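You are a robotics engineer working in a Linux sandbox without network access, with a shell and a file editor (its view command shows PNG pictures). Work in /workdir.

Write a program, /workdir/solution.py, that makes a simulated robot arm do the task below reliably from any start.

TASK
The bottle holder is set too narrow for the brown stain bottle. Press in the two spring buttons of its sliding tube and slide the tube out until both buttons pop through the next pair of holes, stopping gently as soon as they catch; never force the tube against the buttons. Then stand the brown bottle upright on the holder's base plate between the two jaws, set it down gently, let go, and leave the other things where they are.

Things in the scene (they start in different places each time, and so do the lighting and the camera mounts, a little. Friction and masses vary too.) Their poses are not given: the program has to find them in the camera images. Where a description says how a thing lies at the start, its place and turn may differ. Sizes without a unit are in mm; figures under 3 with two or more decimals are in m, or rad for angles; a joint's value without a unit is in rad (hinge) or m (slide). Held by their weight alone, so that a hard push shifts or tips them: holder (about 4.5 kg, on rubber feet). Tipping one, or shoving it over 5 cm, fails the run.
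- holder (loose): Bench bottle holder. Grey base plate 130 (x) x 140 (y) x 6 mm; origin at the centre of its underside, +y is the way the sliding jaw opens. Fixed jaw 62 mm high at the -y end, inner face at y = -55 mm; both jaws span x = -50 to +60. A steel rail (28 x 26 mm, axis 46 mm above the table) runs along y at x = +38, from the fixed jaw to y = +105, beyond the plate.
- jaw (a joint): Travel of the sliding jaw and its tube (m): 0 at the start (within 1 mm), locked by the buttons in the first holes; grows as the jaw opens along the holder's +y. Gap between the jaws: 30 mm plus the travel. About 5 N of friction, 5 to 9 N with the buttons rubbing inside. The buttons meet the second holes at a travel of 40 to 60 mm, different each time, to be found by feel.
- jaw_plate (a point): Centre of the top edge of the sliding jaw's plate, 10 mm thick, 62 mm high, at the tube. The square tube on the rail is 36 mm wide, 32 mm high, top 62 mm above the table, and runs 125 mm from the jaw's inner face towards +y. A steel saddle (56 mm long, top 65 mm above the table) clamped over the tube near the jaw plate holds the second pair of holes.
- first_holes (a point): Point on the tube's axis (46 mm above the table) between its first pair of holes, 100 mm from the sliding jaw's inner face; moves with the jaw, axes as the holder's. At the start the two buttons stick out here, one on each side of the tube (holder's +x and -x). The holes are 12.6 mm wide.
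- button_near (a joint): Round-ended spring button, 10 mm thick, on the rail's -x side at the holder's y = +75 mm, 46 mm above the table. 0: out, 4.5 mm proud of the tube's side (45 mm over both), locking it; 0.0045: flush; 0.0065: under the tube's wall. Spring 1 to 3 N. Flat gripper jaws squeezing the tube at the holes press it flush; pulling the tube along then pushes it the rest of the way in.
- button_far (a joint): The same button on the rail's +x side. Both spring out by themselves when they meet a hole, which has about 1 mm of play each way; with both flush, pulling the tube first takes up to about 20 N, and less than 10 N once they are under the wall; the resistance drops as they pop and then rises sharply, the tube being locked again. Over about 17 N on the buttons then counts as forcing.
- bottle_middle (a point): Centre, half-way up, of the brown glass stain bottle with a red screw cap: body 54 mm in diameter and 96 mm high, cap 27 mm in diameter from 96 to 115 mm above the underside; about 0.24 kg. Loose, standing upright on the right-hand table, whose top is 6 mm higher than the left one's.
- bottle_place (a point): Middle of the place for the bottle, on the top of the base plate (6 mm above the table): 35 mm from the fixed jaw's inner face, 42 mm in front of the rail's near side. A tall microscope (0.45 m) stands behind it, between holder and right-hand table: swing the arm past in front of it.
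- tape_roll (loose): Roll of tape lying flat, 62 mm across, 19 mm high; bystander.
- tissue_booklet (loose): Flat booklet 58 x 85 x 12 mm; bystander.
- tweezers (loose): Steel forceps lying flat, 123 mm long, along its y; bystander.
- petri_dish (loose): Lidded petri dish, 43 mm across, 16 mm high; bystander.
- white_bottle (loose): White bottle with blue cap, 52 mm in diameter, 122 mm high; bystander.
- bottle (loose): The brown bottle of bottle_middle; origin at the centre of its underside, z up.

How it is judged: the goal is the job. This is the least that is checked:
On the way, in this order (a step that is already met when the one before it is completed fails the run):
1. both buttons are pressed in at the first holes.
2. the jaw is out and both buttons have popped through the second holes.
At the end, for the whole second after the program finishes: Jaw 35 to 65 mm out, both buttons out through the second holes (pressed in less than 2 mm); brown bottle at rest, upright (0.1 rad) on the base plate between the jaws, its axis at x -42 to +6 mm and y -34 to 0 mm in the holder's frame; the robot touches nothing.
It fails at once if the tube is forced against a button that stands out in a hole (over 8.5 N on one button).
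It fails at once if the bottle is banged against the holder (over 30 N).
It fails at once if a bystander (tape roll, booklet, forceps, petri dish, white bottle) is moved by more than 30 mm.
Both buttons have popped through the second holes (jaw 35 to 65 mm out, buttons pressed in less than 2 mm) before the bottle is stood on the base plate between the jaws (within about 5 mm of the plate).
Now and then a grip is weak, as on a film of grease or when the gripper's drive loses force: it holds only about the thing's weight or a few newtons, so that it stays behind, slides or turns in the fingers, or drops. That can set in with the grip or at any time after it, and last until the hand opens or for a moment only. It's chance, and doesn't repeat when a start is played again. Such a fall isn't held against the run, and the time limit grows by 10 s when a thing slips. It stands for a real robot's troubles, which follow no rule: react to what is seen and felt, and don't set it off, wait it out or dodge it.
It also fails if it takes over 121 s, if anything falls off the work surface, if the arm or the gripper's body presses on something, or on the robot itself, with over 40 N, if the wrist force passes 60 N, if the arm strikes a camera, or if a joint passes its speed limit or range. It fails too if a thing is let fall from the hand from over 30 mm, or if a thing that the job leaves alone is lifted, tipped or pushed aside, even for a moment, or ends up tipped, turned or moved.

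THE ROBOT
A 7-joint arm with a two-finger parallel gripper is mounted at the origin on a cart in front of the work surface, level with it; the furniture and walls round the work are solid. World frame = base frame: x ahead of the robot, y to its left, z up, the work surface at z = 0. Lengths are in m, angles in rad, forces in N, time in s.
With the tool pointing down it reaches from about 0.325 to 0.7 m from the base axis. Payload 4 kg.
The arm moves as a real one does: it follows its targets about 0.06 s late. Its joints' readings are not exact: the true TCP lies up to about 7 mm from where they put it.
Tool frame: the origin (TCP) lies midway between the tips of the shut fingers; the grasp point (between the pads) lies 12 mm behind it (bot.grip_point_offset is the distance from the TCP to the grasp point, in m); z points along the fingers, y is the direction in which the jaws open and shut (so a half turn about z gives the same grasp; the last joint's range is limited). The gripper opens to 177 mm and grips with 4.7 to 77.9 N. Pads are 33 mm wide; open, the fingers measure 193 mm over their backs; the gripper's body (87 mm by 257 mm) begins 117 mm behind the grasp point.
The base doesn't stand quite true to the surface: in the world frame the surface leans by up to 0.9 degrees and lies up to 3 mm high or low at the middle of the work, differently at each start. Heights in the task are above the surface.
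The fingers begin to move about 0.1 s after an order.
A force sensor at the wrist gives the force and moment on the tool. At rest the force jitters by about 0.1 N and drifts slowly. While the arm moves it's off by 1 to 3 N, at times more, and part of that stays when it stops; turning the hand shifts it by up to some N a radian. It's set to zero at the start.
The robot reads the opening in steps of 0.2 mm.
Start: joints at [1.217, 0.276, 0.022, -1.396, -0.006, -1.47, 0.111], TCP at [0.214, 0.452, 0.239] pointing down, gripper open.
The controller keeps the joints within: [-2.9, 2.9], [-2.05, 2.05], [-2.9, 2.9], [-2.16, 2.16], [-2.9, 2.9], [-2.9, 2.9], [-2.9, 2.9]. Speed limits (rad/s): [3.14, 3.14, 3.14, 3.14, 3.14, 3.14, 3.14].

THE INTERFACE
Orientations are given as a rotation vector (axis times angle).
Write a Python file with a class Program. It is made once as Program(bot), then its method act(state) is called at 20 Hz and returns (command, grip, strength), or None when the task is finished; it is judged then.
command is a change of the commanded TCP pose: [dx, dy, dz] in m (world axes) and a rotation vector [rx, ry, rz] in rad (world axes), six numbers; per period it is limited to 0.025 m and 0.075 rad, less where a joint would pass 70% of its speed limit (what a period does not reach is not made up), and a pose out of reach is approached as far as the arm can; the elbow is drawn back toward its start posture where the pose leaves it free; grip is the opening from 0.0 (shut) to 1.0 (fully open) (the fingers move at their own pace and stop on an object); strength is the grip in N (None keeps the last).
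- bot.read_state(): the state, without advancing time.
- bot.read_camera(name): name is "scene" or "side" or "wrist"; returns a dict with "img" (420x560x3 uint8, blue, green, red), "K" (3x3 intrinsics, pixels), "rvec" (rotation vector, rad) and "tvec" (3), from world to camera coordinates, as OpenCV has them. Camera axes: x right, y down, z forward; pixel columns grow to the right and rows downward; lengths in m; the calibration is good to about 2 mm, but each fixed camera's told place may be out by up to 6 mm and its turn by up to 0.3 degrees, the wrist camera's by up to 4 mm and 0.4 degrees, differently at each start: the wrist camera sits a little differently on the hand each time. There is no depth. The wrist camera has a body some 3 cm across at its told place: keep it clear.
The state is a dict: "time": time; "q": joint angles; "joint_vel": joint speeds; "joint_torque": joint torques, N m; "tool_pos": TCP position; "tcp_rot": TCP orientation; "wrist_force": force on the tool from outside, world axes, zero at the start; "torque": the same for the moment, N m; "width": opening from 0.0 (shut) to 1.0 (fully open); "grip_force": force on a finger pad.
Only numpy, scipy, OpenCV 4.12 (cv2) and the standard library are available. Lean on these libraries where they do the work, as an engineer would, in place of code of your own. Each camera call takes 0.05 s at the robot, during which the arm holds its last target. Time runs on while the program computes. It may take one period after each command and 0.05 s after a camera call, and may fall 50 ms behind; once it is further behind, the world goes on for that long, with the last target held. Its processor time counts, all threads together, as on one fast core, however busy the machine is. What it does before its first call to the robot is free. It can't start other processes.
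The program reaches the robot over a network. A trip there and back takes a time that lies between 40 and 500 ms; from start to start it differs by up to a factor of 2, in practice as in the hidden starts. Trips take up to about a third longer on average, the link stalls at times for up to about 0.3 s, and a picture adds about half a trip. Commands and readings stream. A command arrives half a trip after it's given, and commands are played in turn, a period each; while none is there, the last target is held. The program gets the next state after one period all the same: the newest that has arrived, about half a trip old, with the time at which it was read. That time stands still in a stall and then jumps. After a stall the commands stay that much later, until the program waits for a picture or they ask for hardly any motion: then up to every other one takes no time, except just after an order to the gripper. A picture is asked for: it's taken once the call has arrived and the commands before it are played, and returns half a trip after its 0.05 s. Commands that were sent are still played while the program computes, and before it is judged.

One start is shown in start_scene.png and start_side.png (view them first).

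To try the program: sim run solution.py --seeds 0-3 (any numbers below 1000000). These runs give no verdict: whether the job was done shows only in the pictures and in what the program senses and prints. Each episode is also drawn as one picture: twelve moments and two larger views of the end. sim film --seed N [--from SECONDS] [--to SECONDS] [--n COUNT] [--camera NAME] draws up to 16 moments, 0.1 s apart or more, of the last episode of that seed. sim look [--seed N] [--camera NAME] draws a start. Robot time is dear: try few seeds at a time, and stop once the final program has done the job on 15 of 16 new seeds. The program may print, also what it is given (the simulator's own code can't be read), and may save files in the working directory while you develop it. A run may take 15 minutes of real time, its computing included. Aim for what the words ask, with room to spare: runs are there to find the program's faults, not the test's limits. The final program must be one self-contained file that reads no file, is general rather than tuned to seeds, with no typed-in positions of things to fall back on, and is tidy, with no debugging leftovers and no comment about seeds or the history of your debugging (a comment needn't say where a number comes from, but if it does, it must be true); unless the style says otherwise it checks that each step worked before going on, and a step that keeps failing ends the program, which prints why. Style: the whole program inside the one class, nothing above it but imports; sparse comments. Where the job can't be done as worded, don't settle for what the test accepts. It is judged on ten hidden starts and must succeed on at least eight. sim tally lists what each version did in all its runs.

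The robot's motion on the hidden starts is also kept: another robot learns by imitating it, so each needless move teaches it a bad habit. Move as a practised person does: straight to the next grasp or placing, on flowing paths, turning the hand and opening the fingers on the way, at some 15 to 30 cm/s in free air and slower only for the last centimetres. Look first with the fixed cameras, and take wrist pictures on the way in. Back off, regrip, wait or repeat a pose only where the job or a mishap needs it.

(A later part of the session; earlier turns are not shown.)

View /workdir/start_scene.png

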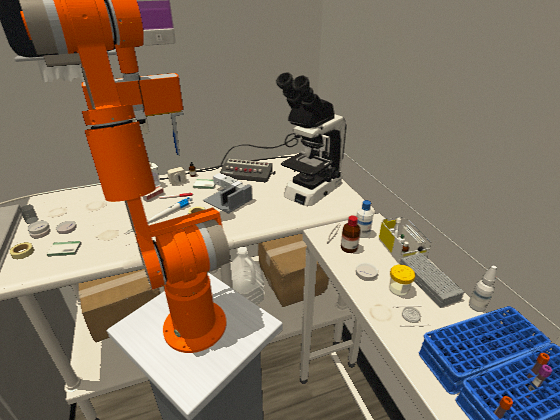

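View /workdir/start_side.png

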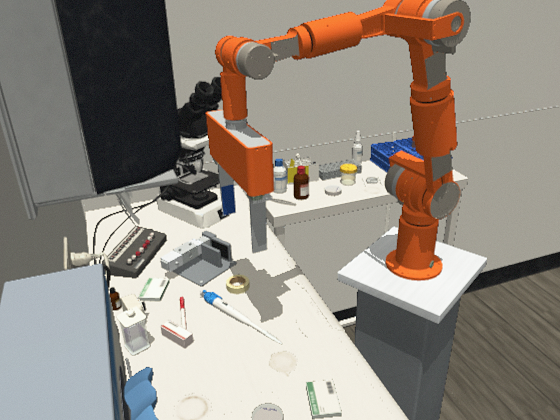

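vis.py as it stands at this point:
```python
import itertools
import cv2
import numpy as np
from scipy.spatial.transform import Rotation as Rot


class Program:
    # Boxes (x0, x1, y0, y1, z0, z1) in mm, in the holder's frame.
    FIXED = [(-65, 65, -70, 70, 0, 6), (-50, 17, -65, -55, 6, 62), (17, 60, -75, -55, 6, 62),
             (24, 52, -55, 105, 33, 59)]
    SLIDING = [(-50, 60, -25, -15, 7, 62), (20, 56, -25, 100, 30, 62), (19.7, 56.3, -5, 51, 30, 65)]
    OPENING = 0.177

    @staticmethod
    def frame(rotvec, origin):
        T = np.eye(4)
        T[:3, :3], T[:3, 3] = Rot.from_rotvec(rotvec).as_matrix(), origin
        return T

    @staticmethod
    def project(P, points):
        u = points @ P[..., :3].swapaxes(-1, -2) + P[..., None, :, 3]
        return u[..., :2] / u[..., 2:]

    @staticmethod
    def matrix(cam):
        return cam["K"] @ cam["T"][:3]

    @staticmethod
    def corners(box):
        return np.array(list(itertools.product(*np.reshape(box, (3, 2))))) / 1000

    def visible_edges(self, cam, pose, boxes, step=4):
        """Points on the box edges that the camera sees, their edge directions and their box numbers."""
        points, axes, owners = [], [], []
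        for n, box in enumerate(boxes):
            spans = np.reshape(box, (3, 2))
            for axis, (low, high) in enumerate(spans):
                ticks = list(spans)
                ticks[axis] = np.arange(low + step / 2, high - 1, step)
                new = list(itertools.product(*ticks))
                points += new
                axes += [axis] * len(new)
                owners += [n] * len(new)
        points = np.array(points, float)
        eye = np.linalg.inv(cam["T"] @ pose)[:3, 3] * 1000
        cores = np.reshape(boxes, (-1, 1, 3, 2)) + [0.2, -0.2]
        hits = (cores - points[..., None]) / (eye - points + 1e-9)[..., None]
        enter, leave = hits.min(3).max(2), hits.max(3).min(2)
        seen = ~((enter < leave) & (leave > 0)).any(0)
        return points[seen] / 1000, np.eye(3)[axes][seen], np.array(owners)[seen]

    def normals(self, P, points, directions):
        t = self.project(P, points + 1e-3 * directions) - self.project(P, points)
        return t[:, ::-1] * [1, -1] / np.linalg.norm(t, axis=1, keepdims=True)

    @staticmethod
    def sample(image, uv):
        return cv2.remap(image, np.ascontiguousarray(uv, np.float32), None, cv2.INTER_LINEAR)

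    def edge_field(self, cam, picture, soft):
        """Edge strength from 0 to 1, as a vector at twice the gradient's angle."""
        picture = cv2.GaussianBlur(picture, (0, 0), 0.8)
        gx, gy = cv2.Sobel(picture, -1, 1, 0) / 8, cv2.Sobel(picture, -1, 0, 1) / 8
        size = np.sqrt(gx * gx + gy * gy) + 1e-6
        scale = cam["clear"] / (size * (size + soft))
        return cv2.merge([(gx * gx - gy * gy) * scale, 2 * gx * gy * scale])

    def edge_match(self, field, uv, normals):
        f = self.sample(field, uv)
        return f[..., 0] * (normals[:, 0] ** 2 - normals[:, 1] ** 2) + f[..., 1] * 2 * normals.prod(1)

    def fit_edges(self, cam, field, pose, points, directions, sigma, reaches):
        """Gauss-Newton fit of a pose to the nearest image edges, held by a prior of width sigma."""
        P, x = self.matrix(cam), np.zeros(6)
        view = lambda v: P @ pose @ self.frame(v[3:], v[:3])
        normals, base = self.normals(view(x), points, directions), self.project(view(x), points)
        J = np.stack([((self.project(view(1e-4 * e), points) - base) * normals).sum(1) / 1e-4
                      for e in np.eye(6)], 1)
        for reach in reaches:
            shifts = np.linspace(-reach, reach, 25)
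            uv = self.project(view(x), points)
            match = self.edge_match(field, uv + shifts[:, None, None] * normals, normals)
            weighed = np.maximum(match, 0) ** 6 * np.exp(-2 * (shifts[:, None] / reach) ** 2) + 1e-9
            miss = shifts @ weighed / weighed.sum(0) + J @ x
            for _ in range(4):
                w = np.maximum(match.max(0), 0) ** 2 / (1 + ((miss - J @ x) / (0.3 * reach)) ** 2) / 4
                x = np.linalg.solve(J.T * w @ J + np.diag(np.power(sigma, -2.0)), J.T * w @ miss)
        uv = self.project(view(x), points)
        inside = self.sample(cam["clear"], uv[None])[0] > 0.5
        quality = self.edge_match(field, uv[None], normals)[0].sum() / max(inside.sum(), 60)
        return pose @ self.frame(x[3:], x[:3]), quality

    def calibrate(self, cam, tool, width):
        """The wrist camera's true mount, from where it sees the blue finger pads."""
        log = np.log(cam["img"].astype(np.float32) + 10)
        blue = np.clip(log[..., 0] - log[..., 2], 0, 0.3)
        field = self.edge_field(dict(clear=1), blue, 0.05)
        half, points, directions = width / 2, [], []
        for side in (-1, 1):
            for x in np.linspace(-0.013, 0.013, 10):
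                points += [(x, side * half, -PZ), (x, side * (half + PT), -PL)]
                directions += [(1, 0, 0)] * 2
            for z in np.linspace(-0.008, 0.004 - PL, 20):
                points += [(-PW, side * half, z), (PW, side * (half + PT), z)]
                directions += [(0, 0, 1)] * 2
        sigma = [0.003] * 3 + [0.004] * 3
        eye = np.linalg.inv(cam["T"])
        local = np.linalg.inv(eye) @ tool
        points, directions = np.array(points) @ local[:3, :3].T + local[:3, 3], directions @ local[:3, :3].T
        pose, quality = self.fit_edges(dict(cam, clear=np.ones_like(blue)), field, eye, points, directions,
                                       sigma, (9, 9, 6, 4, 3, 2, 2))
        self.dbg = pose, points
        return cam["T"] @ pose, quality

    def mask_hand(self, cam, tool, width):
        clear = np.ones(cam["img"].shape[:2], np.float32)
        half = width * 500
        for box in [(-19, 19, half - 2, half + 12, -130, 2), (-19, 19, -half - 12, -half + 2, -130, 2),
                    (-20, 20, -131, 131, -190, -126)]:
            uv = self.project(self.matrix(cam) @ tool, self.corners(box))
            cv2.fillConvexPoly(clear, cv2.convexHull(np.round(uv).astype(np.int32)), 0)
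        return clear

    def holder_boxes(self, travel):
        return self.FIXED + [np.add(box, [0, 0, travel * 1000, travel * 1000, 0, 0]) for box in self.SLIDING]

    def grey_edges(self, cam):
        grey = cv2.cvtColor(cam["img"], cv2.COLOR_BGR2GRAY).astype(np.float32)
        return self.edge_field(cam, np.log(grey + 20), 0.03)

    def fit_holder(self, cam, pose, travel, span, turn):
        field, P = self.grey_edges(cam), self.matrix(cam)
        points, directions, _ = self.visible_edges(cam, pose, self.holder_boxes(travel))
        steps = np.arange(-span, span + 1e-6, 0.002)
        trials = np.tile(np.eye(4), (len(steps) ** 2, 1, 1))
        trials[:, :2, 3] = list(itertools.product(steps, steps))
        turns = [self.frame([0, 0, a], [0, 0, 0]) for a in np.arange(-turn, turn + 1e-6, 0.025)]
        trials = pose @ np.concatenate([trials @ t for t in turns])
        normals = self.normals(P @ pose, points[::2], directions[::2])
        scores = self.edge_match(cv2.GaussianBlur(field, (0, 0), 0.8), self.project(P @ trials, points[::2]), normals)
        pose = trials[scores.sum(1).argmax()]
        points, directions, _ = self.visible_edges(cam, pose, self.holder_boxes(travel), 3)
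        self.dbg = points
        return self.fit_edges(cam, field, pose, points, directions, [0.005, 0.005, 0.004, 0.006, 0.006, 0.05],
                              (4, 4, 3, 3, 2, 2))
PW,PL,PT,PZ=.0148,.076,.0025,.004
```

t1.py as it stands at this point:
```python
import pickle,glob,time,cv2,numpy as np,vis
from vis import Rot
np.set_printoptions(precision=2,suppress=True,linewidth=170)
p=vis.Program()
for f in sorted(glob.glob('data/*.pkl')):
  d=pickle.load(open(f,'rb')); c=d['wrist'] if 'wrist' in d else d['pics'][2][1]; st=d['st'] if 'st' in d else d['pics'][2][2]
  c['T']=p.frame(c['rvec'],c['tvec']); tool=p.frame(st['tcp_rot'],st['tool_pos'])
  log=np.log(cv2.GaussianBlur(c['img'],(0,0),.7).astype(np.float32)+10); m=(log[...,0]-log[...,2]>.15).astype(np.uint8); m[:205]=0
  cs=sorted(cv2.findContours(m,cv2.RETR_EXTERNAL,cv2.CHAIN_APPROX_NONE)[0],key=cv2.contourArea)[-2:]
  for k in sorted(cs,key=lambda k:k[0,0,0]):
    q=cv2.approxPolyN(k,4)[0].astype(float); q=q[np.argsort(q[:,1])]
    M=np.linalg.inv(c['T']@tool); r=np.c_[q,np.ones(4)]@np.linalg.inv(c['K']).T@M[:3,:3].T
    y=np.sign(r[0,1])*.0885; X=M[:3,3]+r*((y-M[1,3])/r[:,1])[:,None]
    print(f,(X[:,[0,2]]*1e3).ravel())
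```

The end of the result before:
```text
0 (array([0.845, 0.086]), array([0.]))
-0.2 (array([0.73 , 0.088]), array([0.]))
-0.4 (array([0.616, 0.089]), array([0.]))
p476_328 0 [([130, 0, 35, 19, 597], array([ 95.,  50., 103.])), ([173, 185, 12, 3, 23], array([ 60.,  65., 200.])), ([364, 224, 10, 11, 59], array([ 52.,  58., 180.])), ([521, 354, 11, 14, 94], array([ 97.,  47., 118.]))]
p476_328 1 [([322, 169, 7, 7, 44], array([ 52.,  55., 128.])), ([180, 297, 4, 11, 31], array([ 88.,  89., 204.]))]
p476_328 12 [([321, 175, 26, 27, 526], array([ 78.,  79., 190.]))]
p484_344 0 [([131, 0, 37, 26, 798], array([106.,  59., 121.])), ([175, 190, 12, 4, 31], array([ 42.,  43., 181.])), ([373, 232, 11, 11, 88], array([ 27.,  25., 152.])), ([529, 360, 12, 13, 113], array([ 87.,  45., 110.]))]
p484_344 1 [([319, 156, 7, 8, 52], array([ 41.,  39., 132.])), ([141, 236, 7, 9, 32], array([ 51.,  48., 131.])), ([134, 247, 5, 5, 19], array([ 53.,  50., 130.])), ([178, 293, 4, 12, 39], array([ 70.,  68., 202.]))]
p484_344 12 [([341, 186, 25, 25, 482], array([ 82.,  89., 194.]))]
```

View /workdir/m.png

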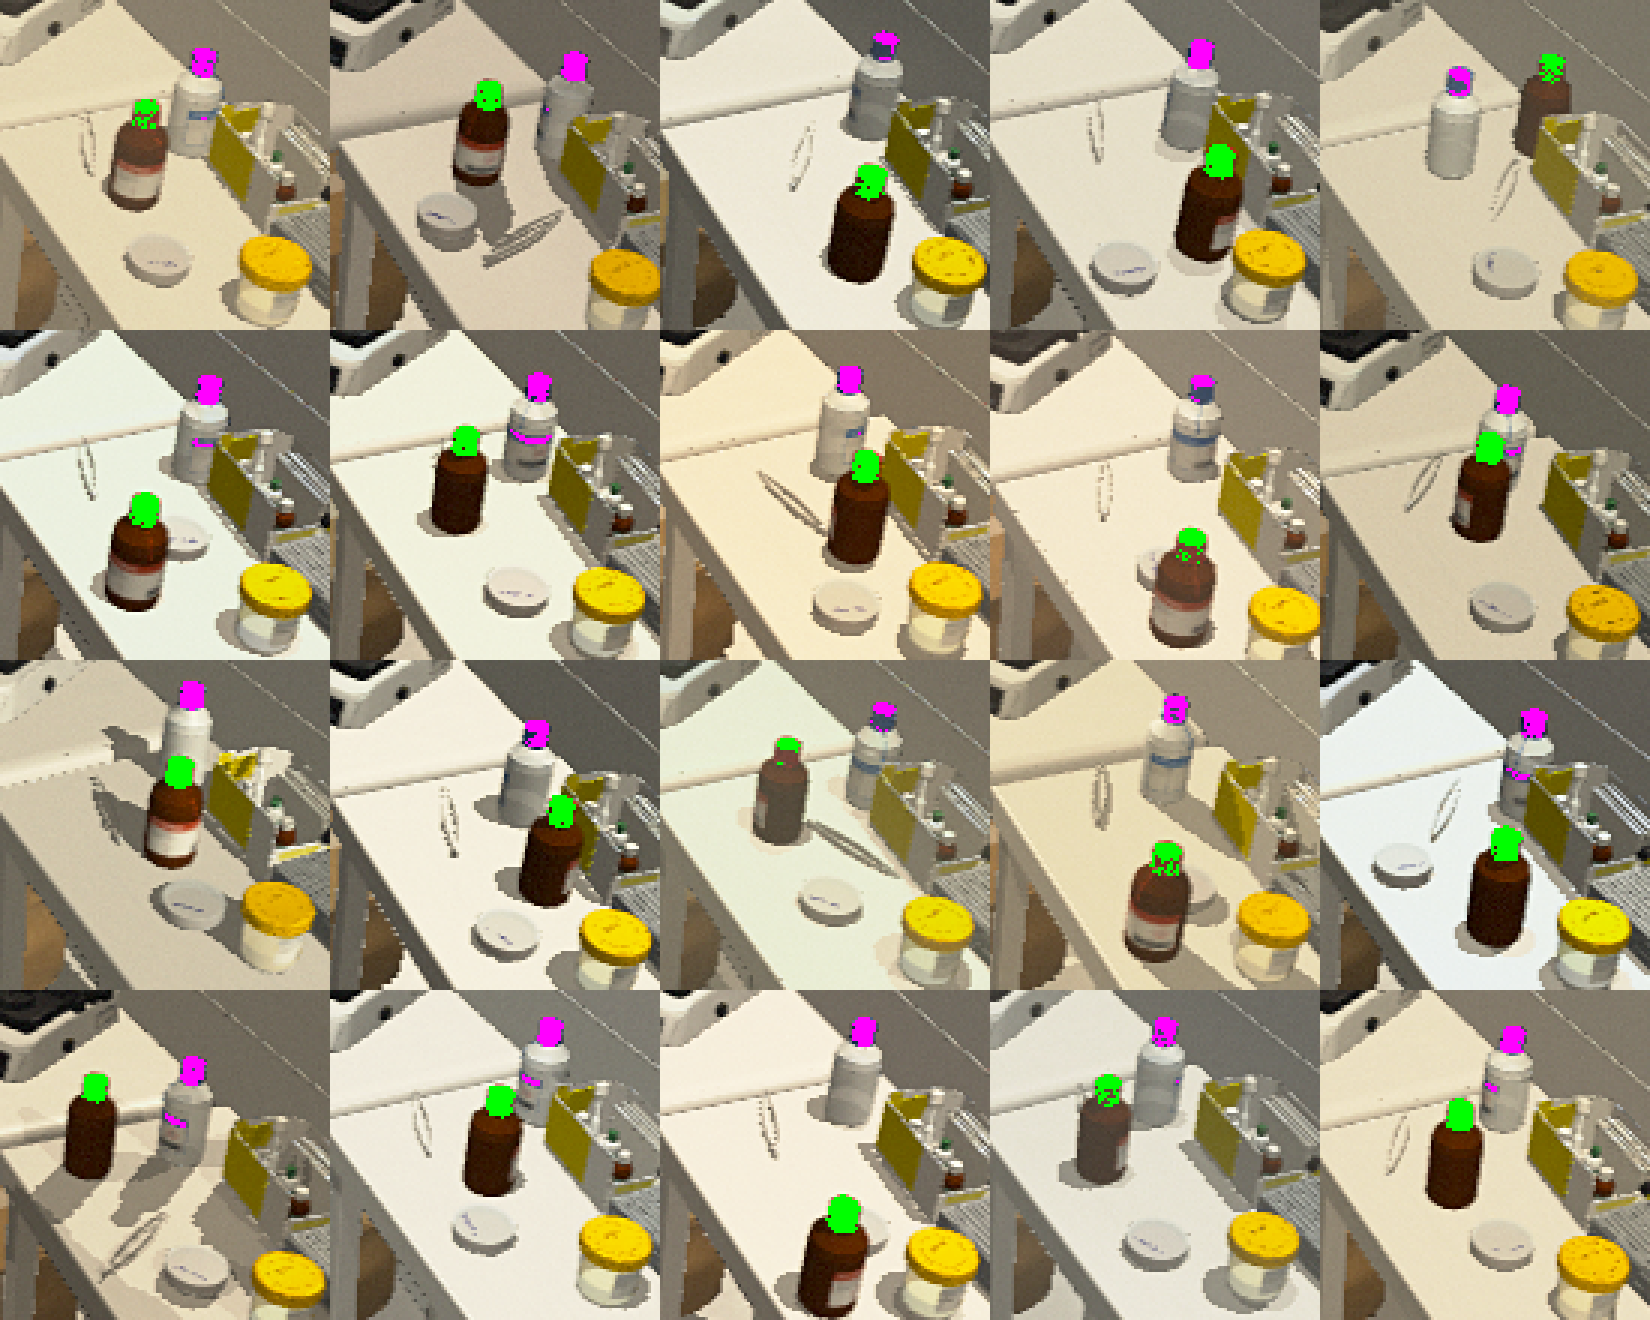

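```bash
cd /workdir; python3 - <<'E'
import pickle,numpy as np,vis
np.set_printoptions(precision=2,suppress=True,linewidth=170)
p=vis.Program()
for f in ('p476_328','p484_344'):
  d=pickle.load(open(f'data/{f}.pkl','rb'))
  st=d['pics'][2][2]; c=d['pics'][2][1]; mount=p.frame(c['rvec'],c['tvec'])@p.frame(st['tcp_rot'],st['tool_pos'])
  for n,c,st in d['pics']:
    cmd=[l[1] for l in d['log'] if l[0]['time']<st['time']-1e-6] or [d['log'][0][1]]
    t=(np.linalg.inv(p.frame(c['rvec'],c['tvec']))@mount)[:3,3] if n=='wrist' else st['tool_pos']
    print(n,round(st['time'],2),(st['tool_pos']-cmd[-1])*1e3,(t-st['tool_pos'])*1e3,st['wrist_force'],st['q'])
E
```

```text
scene 0.34 [-0.35  0.12  0.16] [0. 0. 0.] [ 0.33 -0.21  0.16] [ 1.22  0.28  0.03 -1.4  -0.   -1.47  0.11]
side 0.78 [-0.37  0.12  0.15] [0. 0. 0.] [0.32 0.06 0.03] [ 1.22  0.28  0.03 -1.4  -0.   -1.47  0.11]
wrist 1.24 [-0.36  0.14  0.17] [0. 0. 0.] [0.54 0.24 0.16] [ 1.22  0.28  0.03 -1.4  -0.   -1.47  0.11]
wrist 4.31 [ 2.63 -1.73  2.35] [ 0.15 -0.66  0.04] [ 0.26 -0.46 -0.18] [ 0.67  0.66  0.08 -1.04 -0.05 -1.45 -0.65]
wrist 4.98 [ 2.73 -1.65  3.99] [-0.82  1.02  0.  ] [0.2  0.27 0.11] [ 0.67  0.66  0.09 -1.04 -0.05 -1.45 -0.65]
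wrist 6.14 [ 3.47 -1.54  1.63] [ 0.04 -0.27  0.16] [ 0.43  0.08 -0.55] [ 0.68  0.69  0.08 -1.13 -0.06 -1.31 -0.64]
side 6.6 [ 3.5  -1.58  1.53] [0. 0. 0.] [0.42 0.06 0.3 ] [ 0.68  0.69  0.08 -1.13 -0.06 -1.31 -0.64]
scene 7.03 [ 3.53 -1.55  1.53] [0. 0. 0.] [ 0.31 -0.17  0.24] [ 0.68  0.69  0.08 -1.13 -0.06 -1.31 -0.64]
wrist 8.55 [ 3.01 -2.12  2.26] [0.22 0.03 0.01] [ 0.35  0.46 -0.13] [ 0.69  0.44  0.04 -1.36 -0.02 -1.33 -0.66]
wrist 11.72 [ 2.3  -1.39  2.29] [-0.06  0.04 -0.01] [ 0.41  0.54 -0.12] [ 0.3   0.16 -0.21 -1.66  0.03 -1.33 -0.61]
side 12.18 [ 2.36 -1.52  2.32] [0. 0. 0.] [0.4  0.54 0.1 ] [ 0.3   0.16 -0.21 -1.66  0.03 -1.33 -0.61]
scene 12.62 [ 2.66 -1.51  2.32] [0. 0. 0.] [ 0.43  0.64 -0.01] [ 0.3   0.16 -0.21 -1.66  0.03 -1.33 -0.61]
wrist 14.63 [ 4.18 -2.18  2.  ] [-0.13  0.22 -0.5 ] [0.26 0.72 0.53] [-0.1   0.31 -0.24 -1.47  0.07 -1.37 -0.53]
side 15.1 [ 3.2  -2.2   2.44] [0. 0. 0.] [0.28 0.08 0.02] [-0.1   0.31 -0.24 -1.47  0.07 -1.37 -0.53]
scene 15.52 [ 2.77 -2.33  2.34] [0. 0. 0.] [ 0.19  0.2  -0.06] [-0.1   0.31 -0.24 -1.47  0.07 -1.37 -0.53]
scene 0.27 [-0.43  0.03  0.09] [0. 0. 0.] [-0.15  0.24 -0.47] [ 1.22  0.28  0.03 -1.4  -0.01 -1.47  0.11]
side 0.63 [-0.45  0.02  0.05] [0. 0. 0.] [-0.17  0.4  -0.55] [ 1.22  0.28  0.03 -1.4  -0.01 -1.47  0.11]
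wrist 0.99 [-0.43  0.02  0.06] [0. 0. 0.] [-0.22  0.37 -0.59] [ 1.22  0.28  0.03 -1.4  -0.01 -1.47  0.11]
wrist 3.82 [ 2.84 -0.63  3.46] [ 0.47 -1.13 -0.13] [ 0.53  0.75 -1.02] [ 0.7   0.66  0.14 -1.02 -0.08 -1.46 -0.93]
wrist 4.37 [1.86 0.5  5.26] [-0.02 -0.19 -0.12] [ 0.21  0.23 -0.12] [ 0.7   0.66  0.14 -1.02 -0.08 -1.46 -0.93]
wrist 5.45 [3.32 0.12 2.76] [ 0.37 -0.35  0.23] [ 0.15  0.4  -0.13] [ 0.71  0.7   0.12 -1.12 -0.07 -1.33 -0.92]
side 5.81 [3.03 0.25 2.48] [0. 0. 0.] [-0.14  0.37 -0.09] [ 0.71  0.7   0.12 -1.12 -0.07 -1.33 -0.92]
scene 6.17 [3.02 0.25 2.47] [0. 0. 0.] [-0.15  0.28 -0.1 ] [ 0.71  0.7   0.12 -1.12 -0.07 -1.33 -0.92]
wrist 7.59 [2.6  0.09 3.86] [-0.08  0.03 -0.09] [-0.18  0.37 -0.19] [ 0.67  0.47  0.07 -1.32 -0.03 -1.35 -1.  ]
wrist 10.72 [2.44 0.32 3.52] [-0.06 -0.08 -0.02] [-0.09  0.27 -0.37] [ 0.32  0.16 -0.23 -1.65  0.04 -1.33 -0.61]
side 11.08 [2.49 0.23 3.54] [0. 0. 0.] [ 0.01  0.4  -0.11] [ 0.32  0.16 -0.23 -1.65  0.04 -1.33 -0.61]
scene 11.43 [2.49 0.18 3.54] [0. 0. 0.] [ 0.32  0.36 -0.43] [ 0.32  0.16 -0.23 -1.65  0.04 -1.33 -0.61]
wrist 13.37 [ 4.02 -0.41  3.12] [-0.22  0.16 -0.45] [-0.16  0.37  0.02] [-0.09  0.31 -0.25 -1.47  0.08 -1.37 -0.53]
side 13.72 [ 3.17 -0.45  3.72] [0. 0. 0.] [-0.31  0.3  -0.54] [-0.09  0.31 -0.25 -1.47  0.08 -1.37 -0.53]
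scene 14.08 [ 2.75 -0.56  3.58] [0. 0. 0.] [-0.23  0.49 -0.49] [-0.09  0.31 -0.25 -1.47  0.08 -1.37 -0.53]
```

```bash
cd /workdir; cat > solution.py <<'E'
import itertools

import cv2
import numpy as np
from scipy.spatial.transform import Rotation as Rot


class Program:
    """Widens the bottle holder by feel, then stands the brown bottle between its jaws.

    A hand pose is (x, y, z, yaw, pitch, roll); with zero pitch and roll the fingers point down.
    """

    class Failure(Exception):
        pass

    DT = 0.05
    OPENING = 0.177
    # The holder as boxes (x0, x1, y0, y1, z0, z1), in mm in its own frame.
    FIXED = [(-65, 65, -70, 70, 0, 6), (-50, 17, -65, -55, 6, 62), (17, 60, -75, -55, 6, 62),
             (24, 52, -55, 105, 33, 59)]
    SLIDING = [(-50, 60, -25, -15, 7, 62), (20, 56, -25, 100, 30, 62), (19.7, 56.3, -5, 51, 30, 65)]
    GRIP_HEIGHT = 0.080
    SWING_RADIUS = 0.43

    def __init__(self, bot):
        cv2.setNumThreads(1)
        self.bot = bot
        self.opening, self.strength = self.OPENING, 20.0
        self.steps = self.job()

    def act(self, state):
        self.state = state
        try:
            command = next(self.steps, None)
        except self.Failure as failure:
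            print("Giving up:", failure)
            return None
        if command is None:
            return None
        return command, self.opening / self.OPENING, self.strength

    # ---- The job

    def job(self):
        self.survey()
        yield from self.widen_holder()
        yield from self.move_bottle()

    def survey(self):
        scene = self.picture("scene")
        start = self.state["time"]
        side, wrist = self.picture("side"), self.bot.read_camera("wrist")
        self.state = self.bot.read_state()
        trip = ((self.state["time"] - start) / 2 - 0.05) / 1.5
        self.lag = float(np.clip(trip + 0.12, 0.15, 0.8))
        self.calibrate(wrist)
        self.sync()
        self.holder = self.find_holder([scene, side, self.prepare(wrist, "wrist")])
        self.bottle = self.find_bottle([scene, side])
        if self.bottle is None:
            raise self.Failure("the brown bottle is not in sight")
        self.white_caps = self.find_caps(scene, self.blue_mask(scene), 0.118)

    def widen_holder(self):
        self.travel = 0.0
        yield from self.glide([self.over_holder(0.025, 0.07, 0.135)], opening=0.11)
        self.look_at_holder(0.014, 0.1, 0.0)
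        for _ in range(4):
            caught = (yield from self.grip_tube()) and (yield from self.pull_tube())
            yield from self.release(0.075)
            above = self.pose.copy()
            above[2] = self.holder[2, 3] + 0.12
            yield from self.glide([above, self.over_holder(-0.05, 0.06, 0.15)], corner=0.04)
            self.look_at_holder(0.006, 0.025, 0.068)
            if caught and 0.036 < self.travel < 0.064:
                return
        raise self.Failure(f"the buttons do not catch in the second holes (jaw out {self.travel:.3f} m)")

    def grip_tube(self):
        y = 0.077 + self.travel
        if not (yield from self.glide([self.over_holder(0.038, y, 0.1), self.over_holder(0.038, y, 0.032)],
                                      opening=0.07, corner=0.025, landing=0.015)):
            return False
        yield from self.wait(self.lag)
        self.zero = self.state["wrist_force"].copy()
        self.strength = 10.0
        yield from self.close_to(0.034, 0.05)
        self.strength, self.opening = 30.0, 0.0
        for _ in range(int((self.lag + 0.7) / self.DT)):
            yield self.comply(0.0)
        return 0.0335 < self.width() < 0.0375

    def pull_tube(self):
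        axis, start, seen = self.holder[:3, 1], self.pose[:3].copy(), []
        while True:
            sent = (self.pose[:3] - start) @ axis + self.travel
            force = -(self.state["wrist_force"] - self.zero) @ axis
            seen.append(force)
            speed = 0.004 if sent < 0.007 else 0.015 if sent < 0.035 else 0.003
            if force > 25 or sent > 0.07:
                return False
            if sent > 0.039 and force > np.median(seen[-30:]) + 5:
                yield from self.wait(1.0)
                for _ in range(5):
                    yield self.comply(-0.004)
                yield from self.wait(1.0)
                return True
            yield self.comply(speed)

    def comply(self, speed):
        """One step along the tube, giving way to the forces across it."""
        axes = self.holder[:3, :3]
        velocity = np.clip((self.state["wrist_force"] - self.zero) @ axes * 1e-4 / self.lag, -0.004, 0.004)
        velocity[1] = speed
        return self.step(self.pose + np.r_[axes @ velocity * self.DT, 0, 0, 0])

    def move_bottle(self):
        place = (self.holder @ [-0.021, -0.04 + self.travel / 2, 0.006, 1])[:3]
        yaw = self.grasp_yaw()
        view = self.down(self.bottle - 0.03 * np.array([np.cos(yaw), np.sin(yaw), 0]), yaw, 0.16)
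        yield from self.glide(self.swing(self.pose, view) + [view], opening=0.076, corner=0.12)
        self.look_at_bottle()
        yaw = self.grasp_yaw()
        yield from self.glide([self.down(self.bottle, yaw, 0.125), self.down(self.bottle, yaw, self.GRIP_HEIGHT)],
                              corner=0.02, landing=0.015)
        yield from self.wait(self.lag)
        self.zero = self.state["wrist_force"].copy()
        self.strength = 10.0
        yield from self.close_to(0.05, 0.05)
        self.strength, self.opening = 25.0, 0.0
        yield from self.wait(self.lag + 0.4)
        lifted = self.down(self.bottle, yaw, self.GRIP_HEIGHT + self.carry_height(place))
        yaw = np.arctan2(place[1], place[0]) + 0.2
        above = self.down(place, yaw, self.GRIP_HEIGHT + 0.08)
        yield from self.glide([lifted] + self.swing(lifted, above) + [above], corner=0.05)
        self.picture("wrist")
        self.strength = 10.0
        yield from self.glide([self.down(place, yaw, self.GRIP_HEIGHT + 0.008)], landing=0.015)
        yield from self.wait(self.lag)
        free = self.state["wrist_force"][2]
        while self.state["wrist_force"][2] - free < 3.0 and self.pose[2] > place[2] + self.GRIP_HEIGHT - 0.012:
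            yield self.step(self.pose - [0, 0, 0.004 * self.DT, 0, 0, 0])
        yield from self.wait(1.0)
        yield from self.release(0.072)
        yield from self.glide([self.down(place, yaw, 0.14)])
        self.picture("wrist")

    def grasp_yaw(self):
        """Near the yaw that lays the hand across the line of reach, with the fingers clear of the white bottle."""
        easy = np.arctan2(self.bottle[1], self.bottle[0]) + 0.2

        def cost(yaw):
            gaps = [0.02]
            for cap in self.white_caps:
                ahead, across, _ = abs(Rot.from_rotvec([0, 0, -yaw]).apply(cap - self.bottle))
                gaps.append(np.hypot(max(ahead - 0.017, 0), max(across - 0.047, 0)) - 0.026)
            return abs(yaw - easy) * 0.008 - min(gaps)

        return min(easy + np.linspace(-1.5, 1.5, 31), key=cost)

    def carry_height(self, place):
        path = np.linspace(self.bottle[:2], self.swing(self.down(self.bottle, 0), self.down(place, 0))[0][:2], 20)
        blocked = any(np.linalg.norm(path[2:] - cap[:2], axis=1).min() < 0.085 for cap in self.white_caps)
        return 0.145 if blocked else 0.09

    # ---- Motion

    @staticmethod
    def rotation(pose):
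        return Rot.from_euler("ZYX", pose[3:]) * Rot.from_rotvec([np.pi, 0, 0])

    @staticmethod
    def down(point, yaw, rise=0.0):
        return np.array([point[0], point[1], point[2] + rise, yaw, 0.0, 0.0])

    def over_holder(self, x, y, z):
        return self.down(self.holder @ [x, y, z, 1], np.arctan2(self.holder[1, 1], self.holder[0, 1]))

    def swing(self, start, end):
        """Waypoints on an arc about the base that keeps the hand in front of the microscope."""
        first, last = np.arctan2(start[1], start[0]), np.arctan2(end[1], end[0])
        points = []
        for share in (0.3, 0.7):
            angle, pose = first + share * (last - first), start + share * (end - start)
            pose[:2] = min(self.SWING_RADIUS, np.hypot(*pose[:2])) * np.array([np.cos(angle), np.sin(angle)])
            points.append(pose)
        return points

    def width(self):
        return self.state["width"] * self.OPENING

    def sync(self):
        """At rest: take the pose that is read as the one that further moves start from."""
        turn = Rot.from_rotvec(self.state["tcp_rot"]) * Rot.from_rotvec([np.pi, 0, 0])
        self.pose = np.r_[self.state["tool_pos"], turn.as_euler("ZYX")]

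    def step(self, pose):
        turn = self.rotation(pose) * self.rotation(self.pose).inv()
        command = np.r_[pose[:3] - self.pose[:3], turn.as_rotvec()]
        self.pose = np.array(pose)
        return command

    def wait(self, seconds):
        for _ in range(int(np.ceil(seconds / self.DT))):
            yield np.zeros(6)

    def plan(self, waypoints, speed, corner, landing):
        """Poses a period apart on a path with rounded corners, slowed in bends and for the landing."""
        scale, accel = np.array([1, 1, 1, 0.25, 0.25, 0.25]), 0.7
        knots = np.array([self.pose] + waypoints) * scale
        t = np.linspace(0, 1, 30)[:, None]
        path = [knots[:1]]
        for a, b, c in zip(knots, knots[1:], knots[2:]):
            enter, leave = (b + (p - b) * min(0.5, corner / (np.linalg.norm(p - b) + 1e-9)) for p in (a, c))
            path.append((1 - t) ** 2 * enter + 2 * t * (1 - t) * b + t ** 2 * leave)
        path = np.vstack(path + [knots[-1:]])
        along = np.r_[0, np.cumsum(np.linalg.norm(np.diff(path, axis=0), axis=1) + 1e-9)]
        s, ds = np.linspace(0, along[-1], int(along[-1] / 0.002) + 4, retstep=True)
        path = np.stack([np.interp(s, along, column) for column in path.T], 1)
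        bend = np.linalg.norm(np.gradient(np.gradient(path, ds, axis=0), ds, axis=0), axis=1)
        limit = np.minimum(speed ** 2, accel / (bend + 1e-6))
        limit[s > s[-1] - landing] = 0.05 ** 2
        limit[[0, -1]] = 0
        v = np.sqrt((limit + 2 * accel * abs(s[:, None] - s)).min(1))
        times = np.r_[0, np.cumsum(2 * ds / (v[1:] + v[:-1]))]
        ticks = np.linspace(0, times[-1], int(times[-1] / self.DT) + 2)[1:]
        return np.stack([np.interp(ticks, times, column) for column in path.T], 1) / scale

    def glide(self, waypoints, speed=0.28, corner=0.05, landing=0.0, opening=None):
        """Follows the waypoints; false if the hand met something on the way."""
        self.opening = opening or self.opening
        free = self.state["wrist_force"].copy()
        for pose in self.plan(waypoints, speed, corner, landing):
            if np.linalg.norm(self.state["wrist_force"] - free) > 18:
                return False
            yield self.step(pose)
        return True

    def close_to(self, opening, speed):
        while self.opening > opening:
            self.opening -= speed * self.DT
            yield np.zeros(6)

    def release(self, opening):
        self.opening = opening
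        yield from self.wait(0.3)

    # ---- Cameras

    @staticmethod
    def frame(rotvec, origin):
        T = np.eye(4)
        T[:3, :3], T[:3, 3] = Rot.from_rotvec(rotvec).as_matrix(), origin
        return T

    @staticmethod
    def project(P, points):
        u = points @ P[..., :3].swapaxes(-1, -2) + P[..., None, :, 3]
        return u[..., :2] / u[..., 2:]

    @staticmethod
    def sample(image, uv):
        return cv2.remap(image, np.ascontiguousarray(uv, np.float32), None, cv2.INTER_LINEAR)

    def picture(self, name):
        shot = self.bot.read_camera(name)
        self.state = self.bot.read_state()
        self.sync()
        return self.prepare(shot, name)

    def prepare(self, shot, name):
        """Adds the pose T, the projection P and the mask of pixels that the fingers and body leave clear."""
        T = self.frame(shot["rvec"], shot["tvec"])
        clear = np.ones(shot["img"].shape[:2], np.float32)
        if name == "wrist":
            T = self.mount_error @ T
            half = self.width() * 500
            for box in [(-19, 19, half - 2, half + 12, -130, 2), (-19, 19, -half - 12, 2 - half, -130, 2),
                        (-20, 20, -131, 131, -190, -126)]:
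                corners = np.array(list(itertools.product(*np.reshape(box, (3, 2))))) / 1000
                uv = self.project(shot["K"] @ self.mount[:3], corners)
                cv2.fillConvexPoly(clear, cv2.convexHull(np.round(uv).astype(np.int32)), 0)
        return dict(img=shot["img"], K=shot["K"], T=T, P=shot["K"] @ T[:3], clear=clear)

    def calibrate(self, shot):
        """Corrects the wrist camera's told mount by where it sees the blue pads of the open fingers."""
        told = self.frame(shot["rvec"], shot["tvec"]) @ self.frame(self.state["tcp_rot"], self.state["tool_pos"])
        log = np.log(shot["img"].astype(np.float32) + 10)
        cam = dict(P=shot["K"] @ told[:3], clear=np.ones(log.shape[:2], np.float32))
        field = self.edge_field(cam, np.clip(log[..., 0] - log[..., 2], 0, 0.3), 0.05)
        points, directions = [], []
        for side in (-1, 1):
            face, back = side * self.width() / 2, side * (self.width() / 2 + 0.0025)
            for x in np.linspace(-0.013, 0.013, 10):
                points += [(x, face, -0.004), (x, back, -0.076)]
                directions += [(1, 0, 0)] * 2
            for z in np.linspace(-0.008, -0.072, 20):
                points += [(-0.0148, face, z), (0.0148, back, z)]
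                directions += [(0, 0, 1)] * 2
        shift, quality = self.fit_edges(cam, field, np.eye(4), np.array(points), np.array(directions),
                                        [0.003] * 3 + [0.002] * 3, (9, 9, 6, 4, 3, 2, 2))
        self.mount = told @ shift if quality > 0.3 else told
        self.mount_error = self.mount @ np.linalg.inv(told)

    # ---- Edge fitting

    def edge_field(self, cam, picture, soft):
        """Edge strength from 0 to 1, as a vector at twice the gradient's angle."""
        picture = cv2.GaussianBlur(picture, (0, 0), 0.8)
        gx, gy = cv2.Sobel(picture, -1, 1, 0) / 8, cv2.Sobel(picture, -1, 0, 1) / 8
        size = np.sqrt(gx * gx + gy * gy) + 1e-6
        scale = cam["clear"] / (size * (size + soft))
        return cv2.merge([(gx * gx - gy * gy) * scale, 2 * gx * gy * scale])

    @staticmethod
    def log_grey(cam):
        return np.log(cv2.cvtColor(cam["img"], cv2.COLOR_BGR2GRAY).astype(np.float32) + 20)

    def normals(self, P, points, directions):
        t = self.project(P, points + 1e-3 * directions) - self.project(P, points)
        return t[:, ::-1] * [1, -1] / np.linalg.norm(t, axis=1, keepdims=True)

    def edge_match(self, field, uv, normals):
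        f = self.sample(field, uv)
        return f[..., 0] * (normals[:, 0] ** 2 - normals[:, 1] ** 2) + f[..., 1] * 2 * normals.prod(1)

    def fit_edges(self, cam, field, pose, points, directions, sigma, reaches):
        """Fits a pose to the nearest image edges, held by a prior of width sigma; also gives the fit's quality."""
        def view(v):
            return self.project(cam["P"] @ pose @ self.frame(v[3:], v[:3]), points)

        x = np.zeros(6)
        normals = self.normals(cam["P"] @ pose, points, directions)
        J = np.stack([((view(1e-4 * e) - view(x)) * normals).sum(1) / 1e-4 for e in np.eye(6)], 1)
        for reach in reaches:
            shifts = np.linspace(-reach, reach, 25)
            match = np.maximum(self.edge_match(field, view(x) + shifts[:, None, None] * normals, normals), 0)
            weighed = match ** 6 * np.exp(-2 * (shifts[:, None] / reach) ** 2) + 1e-9
            miss = shifts @ weighed / weighed.sum(0) + J @ x
            for _ in range(4):
                w = match.max(0) ** 2 / (1 + ((miss - J @ x) / (0.3 * reach)) ** 2) / 4
                x = np.linalg.solve(J.T * w @ J + np.diag(np.power(sigma, -2.0)), J.T * w @ miss)
        uv = view(x)[None]
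        in_sight = max(self.sample(cam["clear"], uv).sum(), 0.4 * len(points))
        return pose @ self.frame(x[3:], x[:3]), self.edge_match(field, uv, normals).sum() / in_sight

    # ---- Finding the holder

    def holder_edges(self, cam, pose, travel, step=4):
        """Points on the holder's edges that the camera sees, the edges' directions, and which of them slide."""
        boxes = self.FIXED + [np.add(box, [0, 0, travel * 1000, travel * 1000, 0, 0]) for box in self.SLIDING]
        points, axes, slides = [], [], []
        for n, box in enumerate(boxes):
            spans = np.reshape(box, (3, 2))
            for axis, (low, high) in enumerate(spans):
                ticks = list(spans)
                ticks[axis] = np.arange(low + step / 2, high - 1, step)
                new = list(itertools.product(*ticks))
                points += new
                axes += [axis] * len(new)
                slides += [n >= len(self.FIXED)] * len(new)
        points = np.array(points, float)
        eye = np.linalg.inv(cam["T"] @ pose)[:3, 3] * 1000
        cores = np.reshape(boxes, (-1, 1, 3, 2)) + [0.2, -0.2]
        hits = (cores - points[..., None]) / (eye - points + 1e-9)[..., None]
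        enter, leave = hits.min(3).max(2), hits.max(3).min(2)
        seen = ~((enter < leave) & (leave > 0)).any(0)
        return points[seen] / 1000, np.eye(3)[axes][seen], np.array(slides)[seen]

    def best_nearby(self, cam, field, pose, travel, span, turn):
        """The best of a grid of flat shifts and turns about a holder pose, and its mean edge match."""
        points, directions, _ = self.holder_edges(cam, pose, travel, 8)
        steps = np.arange(-span, span + 1e-6, 0.002)
        trials = np.tile(np.eye(4), (len(steps) ** 2, 1, 1))
        trials[:, :2, 3] = list(itertools.product(steps, steps))
        turns = [self.frame([0, 0, a], [0, 0, 0]) for a in np.arange(-turn, turn + 1e-6, 0.025)]
        trials = pose @ np.concatenate([trials @ t for t in turns])
        normals = self.normals(cam["P"] @ pose, points, directions)
        scores = self.edge_match(field, self.project(cam["P"] @ trials, points), normals).mean(1)
        return trials[scores.argmax()], scores.max()

    def find_holder(self, cams):
        """Matches the plate's and the jaws' outlines to top-down views of the left-hand table's quadrant."""
        cell, n, pad = 0.004, 176, 32

        def rectangle(x0, x1, y0, y1):
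            corners = [complex(x0, y0), complex(x1, y0), complex(x1, y1), complex(x0, y1)]
            return list(zip(corners, corners[1:] + corners[:1]))

        outlines = {0.006: [(-65 - 70j, -65 + 70j), (-65 + 70j, 20 + 70j)],
                    0.062: rectangle(-50, 60, -65, -55) + rectangle(-50, 60, -25, -15) + rectangle(20, 56, -15, 100)}
        yaws = np.radians(np.arange(-180, 180, 5))
        scores = np.zeros((len(yaws), n, n), np.float32)
        layers = []
        for cam in cams:
            hsv = cv2.cvtColor(cam["img"], cv2.COLOR_BGR2HSV)
            drab = cv2.erode(((hsv[..., 1] < 130) | (hsv[..., 2] < 50)) * cam["clear"], np.ones((3, 3)))
            layers.append(cv2.merge([self.log_grey(cam), drab]))
        for z, lines in outlines.items():
            field = 0
            for cam, layer in zip(cams, layers):
                H = cam["P"] @ [[cell / 2, 0, 0], [0, cell / 2, 0], [0, 0, z], [0, 0, 1]]
                top = cv2.warpPerspective(layer, H, (2 * n, 2 * n), flags=cv2.WARP_INVERSE_MAP | cv2.INTER_LINEAR)
                valid = cv2.erode(np.float32(top[..., 1] > 0.99), np.ones((3, 3)))
                field = field + self.edge_field(dict(clear=valid), top[..., 0], 0.025)[::2, ::2]
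            field = np.pad(field, ((pad, pad), (pad, pad), (0, 0)))
            for score, yaw in zip(scores, yaws):
                along = field @ np.float32([np.cos(2 * yaw), np.sin(2 * yaw)])
                for a, b in lines:
                    count, add = int(abs(b - a) / 10), np.add if a.real == b.real else np.subtract
                    for u in (a + (b - a) * (np.arange(count) + 0.5) / count) * np.exp(1j * yaw) / 1000 / cell:
                        i, j = round(u.imag) + pad, round(u.real) + pad
                        add(score, along[i:i + n, j:j + n], out=score)
        fields = [self.edge_field(cam, self.log_grey(cam), 0.03) for cam in cams]
        found = []
        for _ in range(4):
            k, i, j = np.unravel_index(scores.argmax(), scores.shape)
            pose = self.frame([0, 0, yaws[k]], [j * cell, i * cell, 0])
            scores[np.arange(k - 3, k + 4) % len(yaws), max(i - 4, 0):i + 5, max(j - 4, 0):j + 5] = 0
            fits = [self.best_nearby(cam, field, pose, 0, 0.008, 0.05) for cam, field in zip(cams, fields)]
            found.append((sum(match for _, match in fits), pose))
        match, pose = max(found, key=lambda f: f[0])
        if match < 0.3:
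            raise self.Failure("the holder is not in sight")
        return pose

    def look_at_holder(self, span, turn, most_travel):
        """Refines the holder's pose and the jaw's travel from a wrist picture."""
        for _ in range(2):
            cam = self.picture("wrist")
            field = self.edge_field(cam, self.log_grey(cam), 0.03)
            soft = cv2.GaussianBlur(field, (0, 0), 0.8)
            pose, travel = self.holder, self.travel
            for _ in range(2 if most_travel else 1):
                if most_travel:
                    travel = self.jaw_travel(cam, soft, pose, most_travel)
                pose, _ = self.best_nearby(cam, soft, pose, travel, span, turn)
            points, directions, _ = self.holder_edges(cam, pose, travel, 3)
            pose, quality = self.fit_edges(cam, field, pose, points, directions,
                                           [0.005, 0.005, 0.004, 0.006, 0.006, 0.05], (4, 4, 3, 3, 2, 2))
            if quality > 0.3:
                self.holder = pose
                self.travel = self.jaw_travel(cam, field, pose, most_travel) if most_travel else travel
                return
            span, turn = 0.026, 0.125
        raise self.Failure("the wrist camera does not find the holder where it was")

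    def jaw_travel(self, cam, field, pose, most):
        points, directions, slides = self.holder_edges(cam, pose, most / 2, 3)
        across = slides & (directions[:, 1] == 0)
        points, directions = points[across], directions[across]
        travels = np.arange(-0.002, most, 0.0005)
        P = cam["P"] @ pose
        uv = self.project(P, points + np.outer(travels - most / 2, [0, 1, 0])[:, None])
        return travels[self.edge_match(field, uv, self.normals(P, points, directions)).sum(1).argmax()]

    # ---- Finding the bottles

    @staticmethod
    def red_mask(cam):
        b, g, r = cv2.split(cam["img"].astype(np.float32))
        return (r - g > 0.35 * r) & (r > 70) & (abs(g - b) < 0.25 * (r - g) + 2)

    @staticmethod
    def blue_mask(cam):
        b, g, r = cv2.split(cam["img"].astype(np.float32))
        return (b - r > 0.3 * b) & (b > 60) & (g > r)

    def find_caps(self, cam, mask, height):
        """Where the cap-sized blobs of a mask would be at the given height, if that is within reach."""
        mask = cv2.morphologyEx(np.uint8(mask * cam["clear"]), cv2.MORPH_CLOSE, np.ones((2, 2)), anchor=(0, 0))
        _, _, stats, centres = cv2.connectedComponentsWithStats(mask)
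        eye = np.linalg.inv(cam["T"])[:3, 3]
        caps = []
        for stat, centre in zip(stats[1:], centres[1:]):
            ray = np.linalg.solve(cam["P"][:, :3], [*centre, 1])
            depth = (height - eye[2]) / ray[2]
            cap, size = eye + depth * ray, 0.027 * cam["K"][0, 0] / depth
            if depth > 0 and 0.2 < stat[4] / size ** 2 < 2 and stat[2:4].max() < 2.2 * size \
                    and 0.28 < np.hypot(*cap[:2]) < 0.72:
                caps.append(cap)
        return caps

    def find_bottle(self, cams):
        """The foot of the upright bottle: below a red cap, with dark brown glass under it."""
        glass = np.array(list(itertools.product((-0.01, 0, 0.01), (-0.01, 0, 0.01), (0.05, 0.06, 0.07, 0.08))))
        best, foot = 0.4, None
        for cam in cams:
            b, g, r = cv2.split(cam["img"].astype(np.float32))
            brown = np.float32((r - b > 0.2 * r) & (r - g > 0.15 * r) & (g < 90) & (r < 160)) * cam["clear"]
            for cap in self.find_caps(cam, self.red_mask(cam), 0.114):
                base = cap - [0, 0, 0.108]
                share = self.sample(brown, self.project(cam["P"], base + glass)[None]).mean()
                if share > best:
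                    best, foot = share, base
            if foot is not None:
                return foot
        return None

    def look_at_bottle(self):
        cam = self.picture("wrist")
        caps = self.find_caps(cam, self.red_mask(cam), self.bottle[2] + 0.11)
        caps = [cap for cap in caps if np.linalg.norm((cap - self.bottle)[:2]) < 0.05]
        if not caps:
            raise self.Failure("the wrist camera does not find the bottle")
        pose = self.frame([0, 0, 0], min(caps, key=lambda cap: np.linalg.norm(cap - self.bottle)) - [0, 0, 0.11])
        angles = np.linspace(0, 2 * np.pi, 48, endpoint=False)
        ring = np.c_[np.cos(angles), np.sin(angles), 0 * angles]
        points = np.vstack([ring * r + [0, 0, z] for r, z in ((0.0135, 0.115), (0.027, 0.074), (0.027, 0.003))])
        directions = np.tile(np.cross([0, 0, 1], ring), (3, 1))
        outline = cv2.convexHull(np.float32(self.project(cam["P"] @ pose, points)), returnPoints=False)
        seen = np.union1d(outline.ravel(), np.arange(len(ring)))
        field = self.edge_field(cam, np.log(cam["img"][..., 2].astype(np.float32) + 20), 0.05)
        pose, quality = self.fit_edges(cam, field, pose, points[seen], directions[seen],
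                                       [0.005, 0.005, 0.005, 0.005, 0.005, 0.001], (4, 4, 3, 2, 2))
        self.bottle = pose[:3, 3]
        self.white_caps += self.find_caps(cam, self.blue_mask(cam), self.bottle[2] + 0.115)
E
cat > wrap.py <<'E'

import pickle as _pk, os as _os, sys as _sys, time as _time, traceback as _tb
Base=Program
class Program(Base):
    def __init__(s,bot):
        s.L=[]; s.pics=[]; s.last=None; s.calls=[]
        class B:
            def read_state(b): return bot.read_state()
            def read_camera(b,n):
                c=bot.read_camera(n); s.pics.append((n,c,bot.read_state())); return c
        Base.__init__(s,B()); np.set_printoptions(precision=1,suppress=True,linewidth=200)
    def fit_edges(s,cam,field,pose,points,*a):
        r=Base.fit_edges(s,cam,field,pose,points,*a); s.calls.append((len(s.pics)-1,s.project(cam['P']@r[0],points)))
        print(f"  fit t={s.state['time']:.1f} q={r[1]:.2f}",r[0][:3,3]*1e3,Rot.from_matrix(r[0][:3,:3]).as_rotvec(degrees=True),'moved',(r[0]-pose)[:3,3]*1e3); return r
    def phase(s):
        g=s.steps; n=[]
        while g is not None and g.gi_frame is not None: n.append(g.gi_code.co_name); g=g.gi_yieldfrom
        return '/'.join(n[1:])
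    def act(s,st):
        try: r=Base.act(s,st)
        except Exception: print(_tb.format_exc()); r=None
        ph=s.phase(); s.L.append((ph,s.state,s.pose.copy(),s.opening,s.strength))
        k='/'.join(ph.split('/')[:2])
        if k!=s.last: print(f"{st['time']:.1f} {k} w={s.width()*1e3:.1f} trav={getattr(s,'travel',0)*1e3:.1f}"); s.last=k
        if r is None:
            h=getattr(s,'holder',np.eye(4)); n=f'{int(h[0,3]*1e3)}_{int(h[1,3]*1e3)}'; print('log',n,'lag',round(s.lag,2))
            _pk.dump(dict(L=s.L,pics=s.pics,calls=s.calls,holder=h,mount=s.mount,mount_error=s.mount_error,lag=s.lag),open(f'/workdir/logs/{n}.pkl','wb'))
        return r
E
mkdir -p logs; cat > t6.py <<'E'
import pickle,glob,time,numpy as np,solution
np.set_printoptions(precision=3,suppress=True)
for f in sorted(glob.glob('data/*.pkl')):
    d=pickle.load(open(f,'rb'))
    if 'pics' in d: d={**{n:c for n,c,_ in d['pics'][:3]},'st':d['pics'][2][2]}
    class B:
        read_state=lambda s:d['st']
        read_camera=lambda s,n:d[n]
    p=solution.Program(B()); t=time.process_time(); p.act(d['st']); print(p.holder[:2,[0,3]].ravel(),p.bottle,p.white_caps,time.process_time()-t)
E
python3 t6.py
```

```text
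[ 0.985  0.476 -0.174  0.324] [ 0.482 -0.225  0.006] [array([0.238, 0.337, 0.118]), array([ 0.622, -0.104,  0.118])] 0.412191835
[0.985 0.488 0.174 0.344] [ 0.477 -0.252  0.006] [array([0.243, 0.329, 0.118]), array([ 0.64 , -0.163,  0.118])] 0.2647357239999999
[0.985 0.488 0.174 0.344] [ 0.477 -0.252  0.006] [array([0.243, 0.329, 0.118]), array([ 0.64 , -0.163,  0.118])] 0.2275380629999999
[ 0.985  0.46  -0.174  0.312] [ 0.418 -0.163  0.006] [array([0.235, 0.332, 0.118]), array([ 0.615, -0.154,  0.118])] 0.22675791199999984
[ 0.966  0.348 -0.259  0.308] [ 0.498 -0.13   0.006] [array([ 0.688, -0.123,  0.118]), array([0.243, 0.333, 0.118])] 0.22115953700000013
[0.996 0.456 0.087 0.26 ] [ 0.511 -0.106  0.006] [array([0.227, 0.316, 0.118]), array([ 0.613, -0.134,  0.118]), array([ 0.519, -0.179,  0.118])] 0.22700135100000018
```

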